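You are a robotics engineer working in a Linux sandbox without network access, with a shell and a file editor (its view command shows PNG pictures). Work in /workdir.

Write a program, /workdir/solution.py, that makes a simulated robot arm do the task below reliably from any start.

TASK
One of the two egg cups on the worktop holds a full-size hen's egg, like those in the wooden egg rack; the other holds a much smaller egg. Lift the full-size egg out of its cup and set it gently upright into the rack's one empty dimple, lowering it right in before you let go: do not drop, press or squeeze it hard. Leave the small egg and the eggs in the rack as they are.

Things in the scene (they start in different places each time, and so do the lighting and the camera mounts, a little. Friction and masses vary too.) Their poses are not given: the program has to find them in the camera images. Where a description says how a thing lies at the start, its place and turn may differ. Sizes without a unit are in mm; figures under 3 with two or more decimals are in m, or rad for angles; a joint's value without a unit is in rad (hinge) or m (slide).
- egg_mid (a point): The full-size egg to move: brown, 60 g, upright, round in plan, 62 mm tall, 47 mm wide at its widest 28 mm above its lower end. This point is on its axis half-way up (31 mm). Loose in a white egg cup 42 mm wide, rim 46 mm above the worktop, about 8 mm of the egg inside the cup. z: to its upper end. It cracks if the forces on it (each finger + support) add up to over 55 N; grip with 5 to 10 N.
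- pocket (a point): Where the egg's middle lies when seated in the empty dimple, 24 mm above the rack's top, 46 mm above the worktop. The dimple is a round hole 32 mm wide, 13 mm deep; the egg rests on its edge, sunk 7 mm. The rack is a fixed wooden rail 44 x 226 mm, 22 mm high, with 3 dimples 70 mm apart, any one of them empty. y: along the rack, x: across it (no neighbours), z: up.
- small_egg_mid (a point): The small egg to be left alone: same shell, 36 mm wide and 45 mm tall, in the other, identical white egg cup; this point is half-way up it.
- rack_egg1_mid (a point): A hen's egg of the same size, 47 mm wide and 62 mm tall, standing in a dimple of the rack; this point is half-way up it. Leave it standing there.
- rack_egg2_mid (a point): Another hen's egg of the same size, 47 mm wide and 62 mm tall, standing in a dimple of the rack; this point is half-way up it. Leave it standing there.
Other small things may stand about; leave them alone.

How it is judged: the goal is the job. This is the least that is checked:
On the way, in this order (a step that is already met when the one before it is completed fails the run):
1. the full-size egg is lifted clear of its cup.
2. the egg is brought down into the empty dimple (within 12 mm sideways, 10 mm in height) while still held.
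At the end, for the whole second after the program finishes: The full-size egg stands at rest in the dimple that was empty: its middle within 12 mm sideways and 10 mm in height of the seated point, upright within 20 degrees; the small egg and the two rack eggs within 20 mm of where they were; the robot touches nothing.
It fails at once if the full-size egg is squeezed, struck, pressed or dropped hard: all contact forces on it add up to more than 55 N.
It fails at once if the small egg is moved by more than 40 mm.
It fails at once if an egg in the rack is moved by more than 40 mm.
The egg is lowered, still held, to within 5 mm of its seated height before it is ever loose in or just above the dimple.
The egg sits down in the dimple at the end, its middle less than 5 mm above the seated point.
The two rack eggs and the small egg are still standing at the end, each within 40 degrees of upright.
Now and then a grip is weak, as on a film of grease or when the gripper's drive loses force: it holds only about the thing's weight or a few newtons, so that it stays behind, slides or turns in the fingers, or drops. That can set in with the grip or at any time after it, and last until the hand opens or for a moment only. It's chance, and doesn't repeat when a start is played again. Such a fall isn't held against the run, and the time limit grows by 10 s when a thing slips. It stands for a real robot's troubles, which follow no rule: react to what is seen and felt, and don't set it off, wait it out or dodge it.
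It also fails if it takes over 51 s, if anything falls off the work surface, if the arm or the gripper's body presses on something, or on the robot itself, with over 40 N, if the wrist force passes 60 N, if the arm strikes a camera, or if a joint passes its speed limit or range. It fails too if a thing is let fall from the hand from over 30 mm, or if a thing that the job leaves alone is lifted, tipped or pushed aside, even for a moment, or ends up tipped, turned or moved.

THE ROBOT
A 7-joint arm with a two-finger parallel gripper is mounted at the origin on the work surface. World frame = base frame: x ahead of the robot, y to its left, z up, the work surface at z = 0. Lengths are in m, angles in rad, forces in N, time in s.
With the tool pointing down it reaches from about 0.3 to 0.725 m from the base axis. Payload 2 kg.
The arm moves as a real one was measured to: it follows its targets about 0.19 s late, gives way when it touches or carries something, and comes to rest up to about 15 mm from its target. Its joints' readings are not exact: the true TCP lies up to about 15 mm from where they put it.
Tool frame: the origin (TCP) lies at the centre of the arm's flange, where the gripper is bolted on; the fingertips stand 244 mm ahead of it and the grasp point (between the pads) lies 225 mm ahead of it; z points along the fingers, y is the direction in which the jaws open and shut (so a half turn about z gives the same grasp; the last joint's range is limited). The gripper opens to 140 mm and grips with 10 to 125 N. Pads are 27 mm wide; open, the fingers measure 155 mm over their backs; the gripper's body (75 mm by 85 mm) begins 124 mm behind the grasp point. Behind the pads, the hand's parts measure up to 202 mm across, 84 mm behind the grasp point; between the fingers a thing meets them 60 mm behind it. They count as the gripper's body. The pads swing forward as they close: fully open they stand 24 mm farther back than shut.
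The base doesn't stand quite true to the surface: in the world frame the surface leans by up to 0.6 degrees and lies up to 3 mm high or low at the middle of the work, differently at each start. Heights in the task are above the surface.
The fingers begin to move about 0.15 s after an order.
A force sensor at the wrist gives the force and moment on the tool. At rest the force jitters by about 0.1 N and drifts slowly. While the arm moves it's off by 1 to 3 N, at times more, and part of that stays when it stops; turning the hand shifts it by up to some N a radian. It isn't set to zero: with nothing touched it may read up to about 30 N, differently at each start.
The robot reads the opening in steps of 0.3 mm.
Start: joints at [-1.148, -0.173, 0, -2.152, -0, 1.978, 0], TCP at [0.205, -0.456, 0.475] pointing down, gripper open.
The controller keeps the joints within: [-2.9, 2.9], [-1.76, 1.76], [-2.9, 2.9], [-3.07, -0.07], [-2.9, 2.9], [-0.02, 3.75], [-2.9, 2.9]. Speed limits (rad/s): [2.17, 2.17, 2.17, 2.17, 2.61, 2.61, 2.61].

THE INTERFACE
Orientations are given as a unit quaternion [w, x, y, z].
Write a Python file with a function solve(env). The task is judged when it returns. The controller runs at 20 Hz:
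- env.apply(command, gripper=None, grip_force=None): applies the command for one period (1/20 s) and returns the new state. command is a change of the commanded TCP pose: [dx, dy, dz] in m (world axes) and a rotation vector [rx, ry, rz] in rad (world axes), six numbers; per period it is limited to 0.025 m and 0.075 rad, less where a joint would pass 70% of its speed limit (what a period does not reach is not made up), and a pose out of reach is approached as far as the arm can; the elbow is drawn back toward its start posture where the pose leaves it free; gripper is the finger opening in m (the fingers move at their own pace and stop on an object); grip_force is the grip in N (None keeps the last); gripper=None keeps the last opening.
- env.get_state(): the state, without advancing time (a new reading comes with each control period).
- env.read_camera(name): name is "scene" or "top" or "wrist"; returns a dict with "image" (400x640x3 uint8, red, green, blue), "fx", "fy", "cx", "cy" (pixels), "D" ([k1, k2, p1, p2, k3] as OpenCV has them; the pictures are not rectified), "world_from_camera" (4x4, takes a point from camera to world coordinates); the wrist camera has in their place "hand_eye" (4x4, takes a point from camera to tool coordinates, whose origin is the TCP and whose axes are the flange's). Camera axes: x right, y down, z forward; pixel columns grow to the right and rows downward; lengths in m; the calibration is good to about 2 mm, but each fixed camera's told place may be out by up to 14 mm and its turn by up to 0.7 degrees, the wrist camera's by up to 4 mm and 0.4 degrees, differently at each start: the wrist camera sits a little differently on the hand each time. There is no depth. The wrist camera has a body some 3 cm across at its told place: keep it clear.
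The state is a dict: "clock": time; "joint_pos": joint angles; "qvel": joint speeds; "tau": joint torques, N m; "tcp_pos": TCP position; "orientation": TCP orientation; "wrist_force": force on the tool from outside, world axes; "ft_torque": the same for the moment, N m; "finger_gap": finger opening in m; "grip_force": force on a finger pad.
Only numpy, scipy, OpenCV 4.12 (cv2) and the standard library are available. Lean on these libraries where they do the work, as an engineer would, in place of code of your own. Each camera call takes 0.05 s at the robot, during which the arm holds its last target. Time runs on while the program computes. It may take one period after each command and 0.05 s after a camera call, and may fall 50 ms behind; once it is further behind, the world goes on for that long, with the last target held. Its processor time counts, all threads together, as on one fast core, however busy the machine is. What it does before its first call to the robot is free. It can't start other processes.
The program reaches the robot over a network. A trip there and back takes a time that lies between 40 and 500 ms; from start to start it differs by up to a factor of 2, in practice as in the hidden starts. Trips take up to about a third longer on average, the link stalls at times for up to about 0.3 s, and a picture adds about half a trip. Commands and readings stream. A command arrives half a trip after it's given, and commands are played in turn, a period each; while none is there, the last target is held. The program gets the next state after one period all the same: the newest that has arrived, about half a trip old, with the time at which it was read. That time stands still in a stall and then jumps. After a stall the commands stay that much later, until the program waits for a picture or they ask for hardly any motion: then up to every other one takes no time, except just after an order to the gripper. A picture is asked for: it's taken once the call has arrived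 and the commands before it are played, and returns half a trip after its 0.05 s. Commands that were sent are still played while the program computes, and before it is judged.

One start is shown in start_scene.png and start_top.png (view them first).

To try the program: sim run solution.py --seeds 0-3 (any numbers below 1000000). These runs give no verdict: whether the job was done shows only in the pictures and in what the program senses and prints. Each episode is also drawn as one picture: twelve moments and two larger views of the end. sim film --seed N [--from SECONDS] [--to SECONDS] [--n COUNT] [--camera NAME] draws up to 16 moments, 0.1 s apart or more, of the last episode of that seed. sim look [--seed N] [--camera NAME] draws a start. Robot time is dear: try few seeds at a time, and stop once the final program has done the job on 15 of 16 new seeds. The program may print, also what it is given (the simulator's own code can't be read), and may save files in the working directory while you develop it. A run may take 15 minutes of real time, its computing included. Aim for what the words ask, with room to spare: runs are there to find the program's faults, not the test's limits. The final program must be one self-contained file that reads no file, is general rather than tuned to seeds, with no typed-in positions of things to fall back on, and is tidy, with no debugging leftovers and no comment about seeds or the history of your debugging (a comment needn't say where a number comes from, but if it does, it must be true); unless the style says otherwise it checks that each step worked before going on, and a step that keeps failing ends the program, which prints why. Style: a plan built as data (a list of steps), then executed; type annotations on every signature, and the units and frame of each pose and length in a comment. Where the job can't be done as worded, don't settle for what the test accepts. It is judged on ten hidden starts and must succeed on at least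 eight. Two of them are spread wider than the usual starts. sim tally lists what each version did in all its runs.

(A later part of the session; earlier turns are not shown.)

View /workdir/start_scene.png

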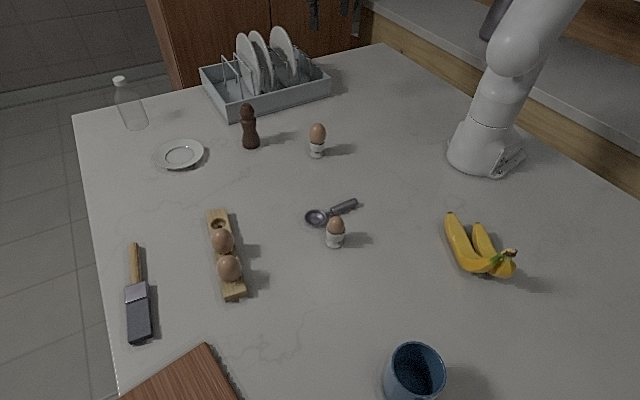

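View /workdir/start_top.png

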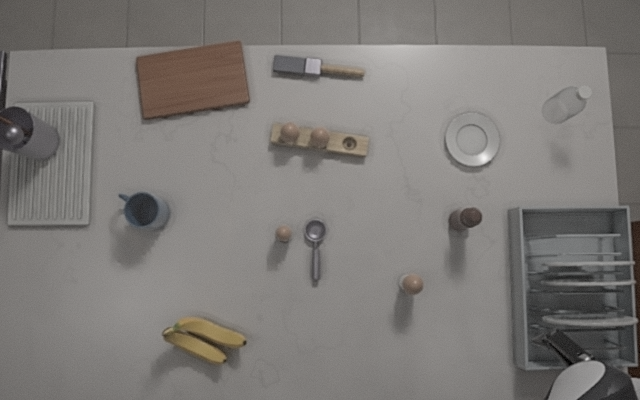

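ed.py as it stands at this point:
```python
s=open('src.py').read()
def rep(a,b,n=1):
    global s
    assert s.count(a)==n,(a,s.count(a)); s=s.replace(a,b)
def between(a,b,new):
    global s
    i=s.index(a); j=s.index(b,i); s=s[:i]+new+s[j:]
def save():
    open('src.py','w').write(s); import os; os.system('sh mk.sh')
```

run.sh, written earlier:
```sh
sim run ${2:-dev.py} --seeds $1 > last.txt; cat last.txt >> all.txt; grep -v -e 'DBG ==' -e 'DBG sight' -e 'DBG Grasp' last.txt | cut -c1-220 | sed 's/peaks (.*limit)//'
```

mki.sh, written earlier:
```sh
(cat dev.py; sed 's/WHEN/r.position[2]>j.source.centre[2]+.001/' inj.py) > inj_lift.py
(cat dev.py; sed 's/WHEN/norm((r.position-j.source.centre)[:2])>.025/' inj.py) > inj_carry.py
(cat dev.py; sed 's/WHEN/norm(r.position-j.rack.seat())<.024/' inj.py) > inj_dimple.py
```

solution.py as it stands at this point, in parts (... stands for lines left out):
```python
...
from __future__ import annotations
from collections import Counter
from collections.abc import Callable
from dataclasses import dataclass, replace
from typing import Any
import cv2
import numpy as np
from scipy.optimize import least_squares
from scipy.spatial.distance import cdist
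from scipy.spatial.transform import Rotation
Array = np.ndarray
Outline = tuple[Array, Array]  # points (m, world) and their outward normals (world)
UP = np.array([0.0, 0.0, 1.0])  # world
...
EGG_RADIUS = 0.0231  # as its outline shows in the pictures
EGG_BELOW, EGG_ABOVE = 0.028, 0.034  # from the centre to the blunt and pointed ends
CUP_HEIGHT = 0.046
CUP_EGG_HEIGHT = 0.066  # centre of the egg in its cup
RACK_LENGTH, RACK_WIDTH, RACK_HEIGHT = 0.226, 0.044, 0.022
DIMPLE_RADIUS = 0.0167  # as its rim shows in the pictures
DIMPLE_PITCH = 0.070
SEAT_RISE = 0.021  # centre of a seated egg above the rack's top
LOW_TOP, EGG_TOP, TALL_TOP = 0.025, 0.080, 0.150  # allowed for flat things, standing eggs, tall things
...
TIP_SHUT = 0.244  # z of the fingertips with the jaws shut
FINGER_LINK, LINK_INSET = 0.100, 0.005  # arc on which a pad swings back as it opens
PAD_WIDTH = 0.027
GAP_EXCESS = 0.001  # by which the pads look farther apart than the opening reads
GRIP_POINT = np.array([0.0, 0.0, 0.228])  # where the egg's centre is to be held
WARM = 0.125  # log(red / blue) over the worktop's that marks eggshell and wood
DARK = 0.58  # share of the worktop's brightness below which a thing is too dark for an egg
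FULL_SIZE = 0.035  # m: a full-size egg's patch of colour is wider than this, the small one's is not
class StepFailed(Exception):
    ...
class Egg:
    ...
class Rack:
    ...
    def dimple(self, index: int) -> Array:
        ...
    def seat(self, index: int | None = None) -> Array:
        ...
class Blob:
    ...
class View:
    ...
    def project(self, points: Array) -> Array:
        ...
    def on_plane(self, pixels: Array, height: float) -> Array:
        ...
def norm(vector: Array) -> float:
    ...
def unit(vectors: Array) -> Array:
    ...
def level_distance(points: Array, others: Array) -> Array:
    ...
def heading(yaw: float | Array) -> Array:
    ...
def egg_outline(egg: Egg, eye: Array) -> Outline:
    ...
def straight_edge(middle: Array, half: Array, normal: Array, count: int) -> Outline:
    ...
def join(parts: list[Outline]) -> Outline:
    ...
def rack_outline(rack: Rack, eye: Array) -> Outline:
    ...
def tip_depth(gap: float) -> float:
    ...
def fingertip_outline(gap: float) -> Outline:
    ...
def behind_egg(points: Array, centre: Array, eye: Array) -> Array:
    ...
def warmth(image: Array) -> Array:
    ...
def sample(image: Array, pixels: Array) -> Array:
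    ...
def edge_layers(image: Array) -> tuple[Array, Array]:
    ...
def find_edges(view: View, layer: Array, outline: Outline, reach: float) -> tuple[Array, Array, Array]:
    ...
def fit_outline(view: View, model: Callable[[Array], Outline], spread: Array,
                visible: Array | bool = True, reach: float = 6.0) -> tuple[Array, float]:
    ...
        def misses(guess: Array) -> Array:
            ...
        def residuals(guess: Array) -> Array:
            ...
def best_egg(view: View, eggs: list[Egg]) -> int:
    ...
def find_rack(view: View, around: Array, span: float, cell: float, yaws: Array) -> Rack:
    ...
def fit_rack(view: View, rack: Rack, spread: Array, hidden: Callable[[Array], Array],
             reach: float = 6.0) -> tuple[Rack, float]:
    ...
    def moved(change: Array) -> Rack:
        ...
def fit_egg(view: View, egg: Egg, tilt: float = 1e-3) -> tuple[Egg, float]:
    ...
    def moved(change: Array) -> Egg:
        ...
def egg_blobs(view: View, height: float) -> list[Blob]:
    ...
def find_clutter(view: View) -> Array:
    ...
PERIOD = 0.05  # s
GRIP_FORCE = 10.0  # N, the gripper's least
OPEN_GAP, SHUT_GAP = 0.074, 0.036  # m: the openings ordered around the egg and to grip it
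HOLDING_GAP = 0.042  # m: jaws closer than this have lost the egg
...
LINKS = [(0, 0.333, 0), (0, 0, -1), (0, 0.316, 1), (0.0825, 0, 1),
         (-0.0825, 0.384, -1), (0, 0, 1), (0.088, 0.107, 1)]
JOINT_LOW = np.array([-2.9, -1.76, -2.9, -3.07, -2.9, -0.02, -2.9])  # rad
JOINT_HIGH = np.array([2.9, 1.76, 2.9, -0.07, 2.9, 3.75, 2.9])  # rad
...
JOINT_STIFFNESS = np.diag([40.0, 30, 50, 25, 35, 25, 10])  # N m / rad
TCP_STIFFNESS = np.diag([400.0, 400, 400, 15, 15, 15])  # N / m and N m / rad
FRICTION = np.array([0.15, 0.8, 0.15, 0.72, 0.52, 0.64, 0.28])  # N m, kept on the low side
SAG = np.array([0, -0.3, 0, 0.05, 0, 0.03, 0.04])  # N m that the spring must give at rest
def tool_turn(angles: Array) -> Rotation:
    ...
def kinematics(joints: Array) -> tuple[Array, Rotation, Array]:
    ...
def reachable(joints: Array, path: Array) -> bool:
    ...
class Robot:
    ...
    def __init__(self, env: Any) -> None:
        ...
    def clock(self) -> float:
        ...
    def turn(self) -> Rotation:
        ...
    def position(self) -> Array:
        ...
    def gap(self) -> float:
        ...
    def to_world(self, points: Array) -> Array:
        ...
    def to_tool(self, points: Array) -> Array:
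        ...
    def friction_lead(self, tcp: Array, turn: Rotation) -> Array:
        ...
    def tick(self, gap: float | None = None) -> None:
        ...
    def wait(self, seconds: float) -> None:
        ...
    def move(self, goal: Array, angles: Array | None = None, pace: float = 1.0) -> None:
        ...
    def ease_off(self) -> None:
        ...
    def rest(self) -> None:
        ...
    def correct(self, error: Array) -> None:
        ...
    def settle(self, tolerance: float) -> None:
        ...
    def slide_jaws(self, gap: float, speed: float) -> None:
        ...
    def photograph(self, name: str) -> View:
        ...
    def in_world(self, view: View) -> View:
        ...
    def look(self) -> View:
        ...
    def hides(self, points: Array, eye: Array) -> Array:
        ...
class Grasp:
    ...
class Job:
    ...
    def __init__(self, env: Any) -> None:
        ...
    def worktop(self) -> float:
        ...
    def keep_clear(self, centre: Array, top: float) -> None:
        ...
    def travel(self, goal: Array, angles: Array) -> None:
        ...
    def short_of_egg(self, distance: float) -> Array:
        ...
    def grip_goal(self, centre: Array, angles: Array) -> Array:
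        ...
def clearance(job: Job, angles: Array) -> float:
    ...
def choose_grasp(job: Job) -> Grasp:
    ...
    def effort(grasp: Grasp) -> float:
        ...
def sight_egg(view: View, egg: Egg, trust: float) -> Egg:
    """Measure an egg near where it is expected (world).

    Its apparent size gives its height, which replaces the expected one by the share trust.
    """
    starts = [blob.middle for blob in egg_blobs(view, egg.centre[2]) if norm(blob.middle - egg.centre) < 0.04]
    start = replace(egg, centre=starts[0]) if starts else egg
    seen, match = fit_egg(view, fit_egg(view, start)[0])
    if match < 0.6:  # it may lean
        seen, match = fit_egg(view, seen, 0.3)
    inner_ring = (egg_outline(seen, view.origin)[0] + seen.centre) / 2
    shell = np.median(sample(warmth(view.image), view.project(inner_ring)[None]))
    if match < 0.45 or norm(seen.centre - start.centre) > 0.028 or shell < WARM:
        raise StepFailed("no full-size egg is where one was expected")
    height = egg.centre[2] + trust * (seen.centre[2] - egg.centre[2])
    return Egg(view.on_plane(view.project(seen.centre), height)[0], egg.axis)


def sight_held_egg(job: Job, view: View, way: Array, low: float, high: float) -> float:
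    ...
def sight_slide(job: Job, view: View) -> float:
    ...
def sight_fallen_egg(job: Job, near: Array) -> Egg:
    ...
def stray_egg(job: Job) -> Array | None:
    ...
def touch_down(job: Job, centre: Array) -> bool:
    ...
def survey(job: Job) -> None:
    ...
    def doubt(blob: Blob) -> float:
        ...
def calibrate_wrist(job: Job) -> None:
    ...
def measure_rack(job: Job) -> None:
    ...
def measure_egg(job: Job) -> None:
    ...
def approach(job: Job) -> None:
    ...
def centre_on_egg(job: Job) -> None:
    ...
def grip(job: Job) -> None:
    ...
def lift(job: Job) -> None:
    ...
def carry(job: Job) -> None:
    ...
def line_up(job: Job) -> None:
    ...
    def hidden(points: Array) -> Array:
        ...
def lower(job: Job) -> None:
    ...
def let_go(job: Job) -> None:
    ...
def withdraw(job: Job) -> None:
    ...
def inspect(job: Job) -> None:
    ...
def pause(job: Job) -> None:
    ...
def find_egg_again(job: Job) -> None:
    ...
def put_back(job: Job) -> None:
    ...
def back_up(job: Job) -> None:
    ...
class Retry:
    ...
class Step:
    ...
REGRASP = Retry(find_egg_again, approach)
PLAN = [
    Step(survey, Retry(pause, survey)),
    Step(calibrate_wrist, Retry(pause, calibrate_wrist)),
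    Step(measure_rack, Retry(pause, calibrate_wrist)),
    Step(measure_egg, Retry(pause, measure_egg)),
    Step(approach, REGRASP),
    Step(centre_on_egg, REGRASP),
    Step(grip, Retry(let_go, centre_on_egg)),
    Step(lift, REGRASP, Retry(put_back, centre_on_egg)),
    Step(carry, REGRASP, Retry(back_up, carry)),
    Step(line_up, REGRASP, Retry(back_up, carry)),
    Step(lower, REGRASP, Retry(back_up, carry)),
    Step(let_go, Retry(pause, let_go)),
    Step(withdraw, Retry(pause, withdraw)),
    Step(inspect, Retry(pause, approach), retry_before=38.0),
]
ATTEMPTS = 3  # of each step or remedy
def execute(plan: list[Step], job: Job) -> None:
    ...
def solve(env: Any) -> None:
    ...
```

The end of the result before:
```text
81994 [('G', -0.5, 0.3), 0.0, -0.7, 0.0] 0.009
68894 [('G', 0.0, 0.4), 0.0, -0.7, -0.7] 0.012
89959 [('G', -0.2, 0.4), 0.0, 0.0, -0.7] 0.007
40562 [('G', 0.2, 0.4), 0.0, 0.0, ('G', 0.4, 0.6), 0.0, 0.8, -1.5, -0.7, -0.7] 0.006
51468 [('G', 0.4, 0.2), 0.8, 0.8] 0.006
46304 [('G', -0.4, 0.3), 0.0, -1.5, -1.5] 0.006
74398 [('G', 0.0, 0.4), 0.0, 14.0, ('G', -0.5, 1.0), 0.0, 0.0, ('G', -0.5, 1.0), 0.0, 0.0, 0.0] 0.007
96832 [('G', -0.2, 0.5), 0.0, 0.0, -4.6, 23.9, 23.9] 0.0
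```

```bash
cd /workdir; python3 - <<'E'
from ed import *
between("    starts = [blob.middle for","    if match < 0.6:",'''    nearby = [blob.middle for blob in egg_blobs(view, egg.centre[2]) if norm(blob.middle - egg.centre) < 0.035]
    fits = [fit_egg(view, Egg(start, egg.axis)) for start in [egg.centre, *nearby]]
    seen, match = fit_egg(view, max(fits, key=lambda fit: fit[1])[0])
''')
rep("norm(seen.centre - start.centre) > 0.028","abs(seen.centre[2] - egg.centre[2]) > 0.028")
save()
E
sed -i 's/<.024/<.032/; s/>.025/>.004 and r.position[2]>.12/' mki.sh; sh mki.sh; F='DBG (mount|rack|at|\[)|survey|calibrate|measure_rack'; sh run.sh 16 inj_lift.py "$F"; sh run.sh 17 inj_dimple.py "$F"; sh run.sh 8,11 inj_carry.py "$F"
```

```text
seed 16: ran (34.15 s, 0.66 s of it while the program computed)
  : {'wrist_N': 3.99, 'joint_speed': 0.5}
  printed:
    DBG == 5.5 measure_egg
    DBG sight 0.8228730342510777 [ 0.58  4.1  -5.76] [454.14 -72.85  72.9 ] 0.22551331
    DBG == 7.5 approach
    DBG Grasp(pick=array([-1.64, -0.  ]), place=array([-1.64,  0.  ]), hold=array([0.  , 0.  , 0.23]))
    DBG == 9.1 centre_on_egg
    DBG sight 0.8100086071611258 [ 0.12 -0.1  -1.89] [454.51 -67.48  72.9 ] 0.21963546
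    DBG == 11.1 grip
    DBG held -0.2 [ -0.05   0.   227.38] 10.4 45.8
    DBG held 0.3 [ -0.05   0.27 227.38] 10.4 45.8
    DBG == 12.6 lift
    INJECT 13.2167 [ 0.46 -0.07  0.07]
    DBG held 14.7 [  0.02   0.3  242.11] 11.9 45.5
    14.0 s: lift failed: the egg slides in the fingers.
    DBG == 14.0 put_back
    DBG touch [ 1.99 -0.15 -0.32] 2.0681801584963786
    DBG == 15.8 centre_on_egg
    DBG sight 0.7499178027856084 [1.35 0.78 1.39] [454.6  -67.4   71.58] 0.21879324
    DBG == 18.5 grip
    DBG held -0.2 [ -0.11  -0.   228.95] 10.8 45.8
    DBG held 1.0 [ -0.11   1.   228.95] 10.8 45.8
    DBG == 20.1 lift
    DBG held -0.7 [ -0.11   1.   228.23] 10.7 45.8
    DBG == 21.3 carry
    DBG == 25.2 line_up
    DBG held 0.0 [ -0.11   1.   228.27] 10.7 45.8
    DBG lineup 0.6144958945665444 [0.53 0.96 0.01]
    DBG == 26.4 lower
    DBG touch [-0.72  0.65  0.34] 2.040664225289472
    DBG == 28.1 let_go
    DBG == 29.2 withdraw
    DBG == 30.9 inspect
    DBG sight 0.8262192131120139 [ 1.38 -0.57 -8.61] [ 550.   -170.12   49.91] 0.2470299
    DBG inspect [-2.97  0.31  0.  ] [-0.04 -0.01  1.  ] 2.461328401004451
    32.7 s: the egg stands in the rack.
    key 74398
seed 16 drawn, picture: /workdir/pics/film_21_16.png
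1 run
seed 17: stopped at 61.00 s: out of time (61.0 s, 1.01 s of it while the program computed)
  : {'wrist_N': 3.39, 'joint_speed': 0.59}
  printed:
    DBG == 5.6 measure_egg
    DBG sight 0.8923803261983978 [-1.24  0.08 -6.82] [ 412.57 -165.46   69.25] 0.260513
    DBG == 8.1 approach
    DBG Grasp(pick=array([-1.64, -0.  ]), place=array([-1.64,  0.  ]), hold=array([0.  , 0.  , 0.23]))
    DBG == 9.4 centre_on_egg
    DBG sight 0.8507456137238688 [ 1.1  -0.05 -2.21] [ 411.17 -163.83   69.25] 0.2584898
    DBG == 11.2 grip
    DBG held -0.7 [ -0.95   0.   227.38] 10.5 45.8
    DBG held 0.2 [ -0.95   0.18 227.38] 10.5 45.8
    DBG == 12.7 lift
    DBG held 0.0 [ -0.95   0.18 227.42] 9.7 45.8
    DBG == 13.9 carry
    INJECT 18.0583 [ 0.67 -0.2   0.08]
    DBG == 18.5 line_up
    DBG pinched 0.02991412847674421 0.041395999999999995
    DBG lineup 0.4185768938887613 [1.09 0.18 0.  ]
    18.7 s: line_up failed: the egg slipped out of the fingers.
    DBG == 18.7 find_egg_again
    DBG sight 0.6170634946058028 [-0.3  -0.56  8.13] [ 667.7  -203.18   46.25] 0.25754398
    DBG == 21.0 approach
    DBG Grasp(pick=array([-1.64, -0.  ]), place=array([-1.64,  0.  ]), hold=array([0.  , 0.  , 0.23]))
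    DBG == 22.3 centre_on_egg
    DBG sight 0.6994745035022186 [0.92 0.52 2.16] [ 667.64 -205.65   46.25] 0.26062983
    DBG == 23.5 grip
    DBG held -0.4 [  0.37   0.   229.08] 9.9 46.5
    DBG held 0.2 [  0.37   0.18 229.08] 9.9 46.5
    DBG == 25.0 lift
    DBG held 2.4 [  0.37   0.19 231.44] 10.0 46.5
    DBG == 26.2 carry
    DBG == 27.1 line_up
    DBG held -3.0 [  0.37   0.18 228.4 ] 10.0 46.5
    DBG lineup 0.5261553127115131 [-1.02 -0.17  0.01]
    DBG == 28.2 lower
    DBG touch [ 1.93 -1.48  2.13] 1.9964885411842452
    DBG == 30.1 let_go
    DBG == 31.2 withdraw
    DBG == 32.6 inspect
    DBG sight 0.8939698294738263 [-1.01 -2.77  2.01] [ 666.68 -203.35   46.26] 0.25350258
    DBG inspect [ 0.03 -2.96  0.  ] [ 0.04 -0.33  0.94] 19.50621070585584
    34.5 s: inspect failed: the egg is 3 mm off its seat and leans 20 degrees.
    DBG == 34.5 pause
    DBG == 35.1 approach
    DBG Grasp(pick=array([-1.44, -0.24]), place=array([-1.64,  0.1 ]), hold=array([0.  , 0.  , 0.23]))
    DBG sight 0.699158266365572 [-0.99 -4.63  8.55] [ 666.68 -203.35   46.26] 0.26000506
    DBG == 38.6 centre_on_egg
    DBG sight 0.7857609875944102 [ 0.97  0.95 -1.99] [ 666.05 -207.99   46.26] 0.2573069
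    DBG == 41.3 grip
    DBG held -0.5 [  0.29   0.   230.05] 10.4 46.1
    DBG held 0.4 [  0.29   0.36 230.05] 10.4 46.1
    DBG == 42.9 lift
    DBG held 9.3 [  2.45   0.39 239.12] 10.3 46.1
    44.1 s: lift failed: the egg slides in the fingers.
    DBG == 44.1 put_back
    DBG touch [-0.26  0.46 -9.21] 1.6501882714048728
    DBG == 47.1 centre_on_egg
    DBG sight 0.6375507612149325 [-0.58 -0.19  6.42] [ 666.98 -207.02   44.87] 0.25969887
    DBG == 49.8 grip
    51.3 s: grip failed: a poor grip, 46 mm wide with 2.8 N.
    DBG == 51.3 let_go
    DBG == 52.4 centre_on_egg
    DBG sight 0.7898149877801076 [ 0.32  0.24 -5.38] [ 666.53 -207.32   49.37] 0.25816178
    DBG == 54.8 grip
    DBG held 0.0 [ -0.15   0.   230.18] 10.6 45.8
    DBG held 0.5 [ -0.15   0.55 230.18] 10.6 45.8
    DBG == 56.3 lift
    DBG held 1.6 [  0.22   0.55 231.73] 10.5 45.8
    DBG == 57.7 carry
    DBG == 60.9 line_up
    key 96832
seed 17 drawn, picture: /workdir/pics/film_22_17.png
1 run
seed 8: ran (50.19 s, 1.06 s of it while the program computed)
  : {'wrist_N': 3.11, 'joint_speed': 0.7}
  printed:
    DBG == 6.9 measure_egg
    DBG sight 0.8393419503315054 [-4.05 -3.29 -4.61] [ 442.76 -258.34   67.72] 0.27095312
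    DBG == 9.5 approach
    DBG Grasp(pick=array([-1.47, -0.  ]), place=array([-1.47,  0.  ]), hold=array([0.  , 0.  , 0.23]))
    DBG == 10.9 centre_on_egg
    DBG sight 0.7428235513014975 [ 1.6  -0.31  2.24] [ 438.47 -260.6    67.72] 0.26724237
    DBG == 12.2 grip
    DBG held -0.4 [ -0.13   0.   226.91] 10.4 45.8
    DBG held 0.1 [ -0.13   0.09 226.91] 10.4 45.8
    DBG == 13.7 lift
    DBG held 0.8 [ -0.13   0.09 227.73] 10.4 45.8
    DBG == 14.9 carry
    INJECT 16.2917 [ 0.44 -0.26  0.13]
    16.8 s: carry failed: the egg slipped out of the fingers.
    DBG == 16.8 find_egg_again
    DBG fallen 0.648346598277322 [ 494.97 -113.82   20.91] [-0.38 -0.93 -0.  ]
    DBG fallen 0.6616903853545222 [ 492.68 -118.65   17.42] [ 0.36  0.93 -0.  ]
    DBG fallen 0.5653378835439871 [ 490.78 -116.64   46.48] [-0. -0.  1.]
    DBG == 19.4 approach
    DBG Grasp(pick=array([-1.94,  0.79]), place=array([-1.47, -0.79]), hold=array([0.  , 0.  , 0.23]))
    DBG sight 0.6296172422137097 [  0.26 -17.62 -13.55] [ 492.52 -118.22   24.82] 0.26672482
    DBG == 25.9 centre_on_egg
    DBG sight 0.8517733122398954 [-2.53 -1.85 -0.9 ] [ 498.52 -117.47   24.82] 0.2723137
    DBG == 28.6 grip
    DBG held 0.4 [ -3.02   0.   229.01] 10.4 45.8
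    DBG held -0.3 [ -3.02  -0.27 229.01] 10.4 45.8
    DBG == 30.0 lift
    DBG held 0.0 [ -3.05  -0.27 229.04] 10.4 45.8
    DBG == 31.2 carry
    DBG == 38.3 line_up
    DBG held 4.7 [  0.41  -0.14 232.19] 10.4 45.8
    DBG lineup 0.0 [0. 0. 0.]
    The rack is not clear past the egg; going by its earlier measurement.
    DBG == 40.8 lower
    DBG touch [-1.38 -0.33 -9.  ] 1.7556282918860457
    DBG == 44.1 let_go
    DBG == 45.3 withdraw
    DBG == 46.7 inspect
    DBG sight 0.7395155088633685 [ -9.13 -12.9   -3.8 ] [592.34 103.11  44.72] 0.26451913
    DBG inspect [-10.87 -15.32  -0.  ] [-0.22 -0.33  0.92] 23.503988099433617
    48.7 s: inspect failed: the egg is 19 mm off its seat and leans 24 degrees.
    Giving up, with no tries or time left: the egg is 19 mm off its seat and leans 24 degrees.
    key 73282
seed 11: ran (46.93 s, 0.88 s of it while the program computed)
  : {'wrist_N': 3.63, 'joint_speed': 0.7}
  printed:
    DBG == 6.7 measure_egg
    DBG sight 0.8983160614486445 [ 2.67  5.31 -7.83] [370.61 215.22  66.23] 0.2763726
    DBG == 9.2 approach
    DBG Grasp(pick=array([-1.77, -0.  ]), place=array([-1.77,  0.  ]), hold=array([0.  , 0.  , 0.23]))
    DBG sight 0.8841868928198401 [-0.29 -0.95 -6.89] [373.22 222.19  66.23] 0.27787971
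    DBG == 12.0 centre_on_egg
    DBG sight 0.7921262310147842 [-0.79 -0.4  -3.46] [372.95 222.92  66.23] 0.26805007
    DBG == 14.0 grip
    DBG held 0.4 [  0.42   0.   227.63] 10.4 45.8
    DBG held 0.2 [  0.42   0.23 227.63] 10.4 45.8
    DBG == 15.6 lift
    DBG held 0.0 [  0.42   0.23 227.68] 10.4 45.8
    DBG == 16.8 carry
    INJECT 18.2333 [0.38 0.22 0.13]
    18.8 s: carry failed: the egg slipped out of the fingers.
    DBG == 18.8 find_egg_again
    DBG fallen 0.651215593917532 [440.38 162.91  14.96] [-0.99 -0.17  0.  ]
    DBG fallen 0.8267898357893184 [435.17 161.22  12.68] [ 0.99  0.15 -0.  ]
    DBG fallen 0.40507419469854616 [432.86 163.46  35.49] [0. 0. 1.]
    DBG == 21.7 approach
    DBG Grasp(pick=array([ 0.15, -0.94]), place=array([1.38, 0.63]), hold=array([0.  , 0.  , 0.23]))
    DBG sight 0.6510556261084938 [-17.79  -3.8  -25.54] [434.55 161.76  23.33] 0.27695745
    DBG == 29.2 centre_on_egg
    DBG sight 0.8599561298386078 [-3.53 -0.72 -8.43] [435.87 157.88  23.33] 0.2729521
    DBG == 31.9 grip
    DBG held 0.2 [  1.27   0.   230.97] 10.7 45.8
    DBG held -0.1 [  1.27  -0.14 230.97] 10.7 45.8
    DBG == 33.4 lift
    DBG held 0.0 [  1.31  -0.14 231.  ] 10.7 45.8
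    DBG == 34.6 carry
    42.1 s: carry failed: the arm does not reach its goal.
    DBG == 42.1 back_up
    DBG == 42.8 carry
    45.4 s: carry failed: the arm does not reach its goal.
    Giving up, with no tries or time left: the arm does not reach its goal.
    key 68894
seed 8 drawn, picture: /workdir/pics/film_24_8.png
seed 11 drawn, picture: /workdir/pics/film_24_11.png
2 run
```

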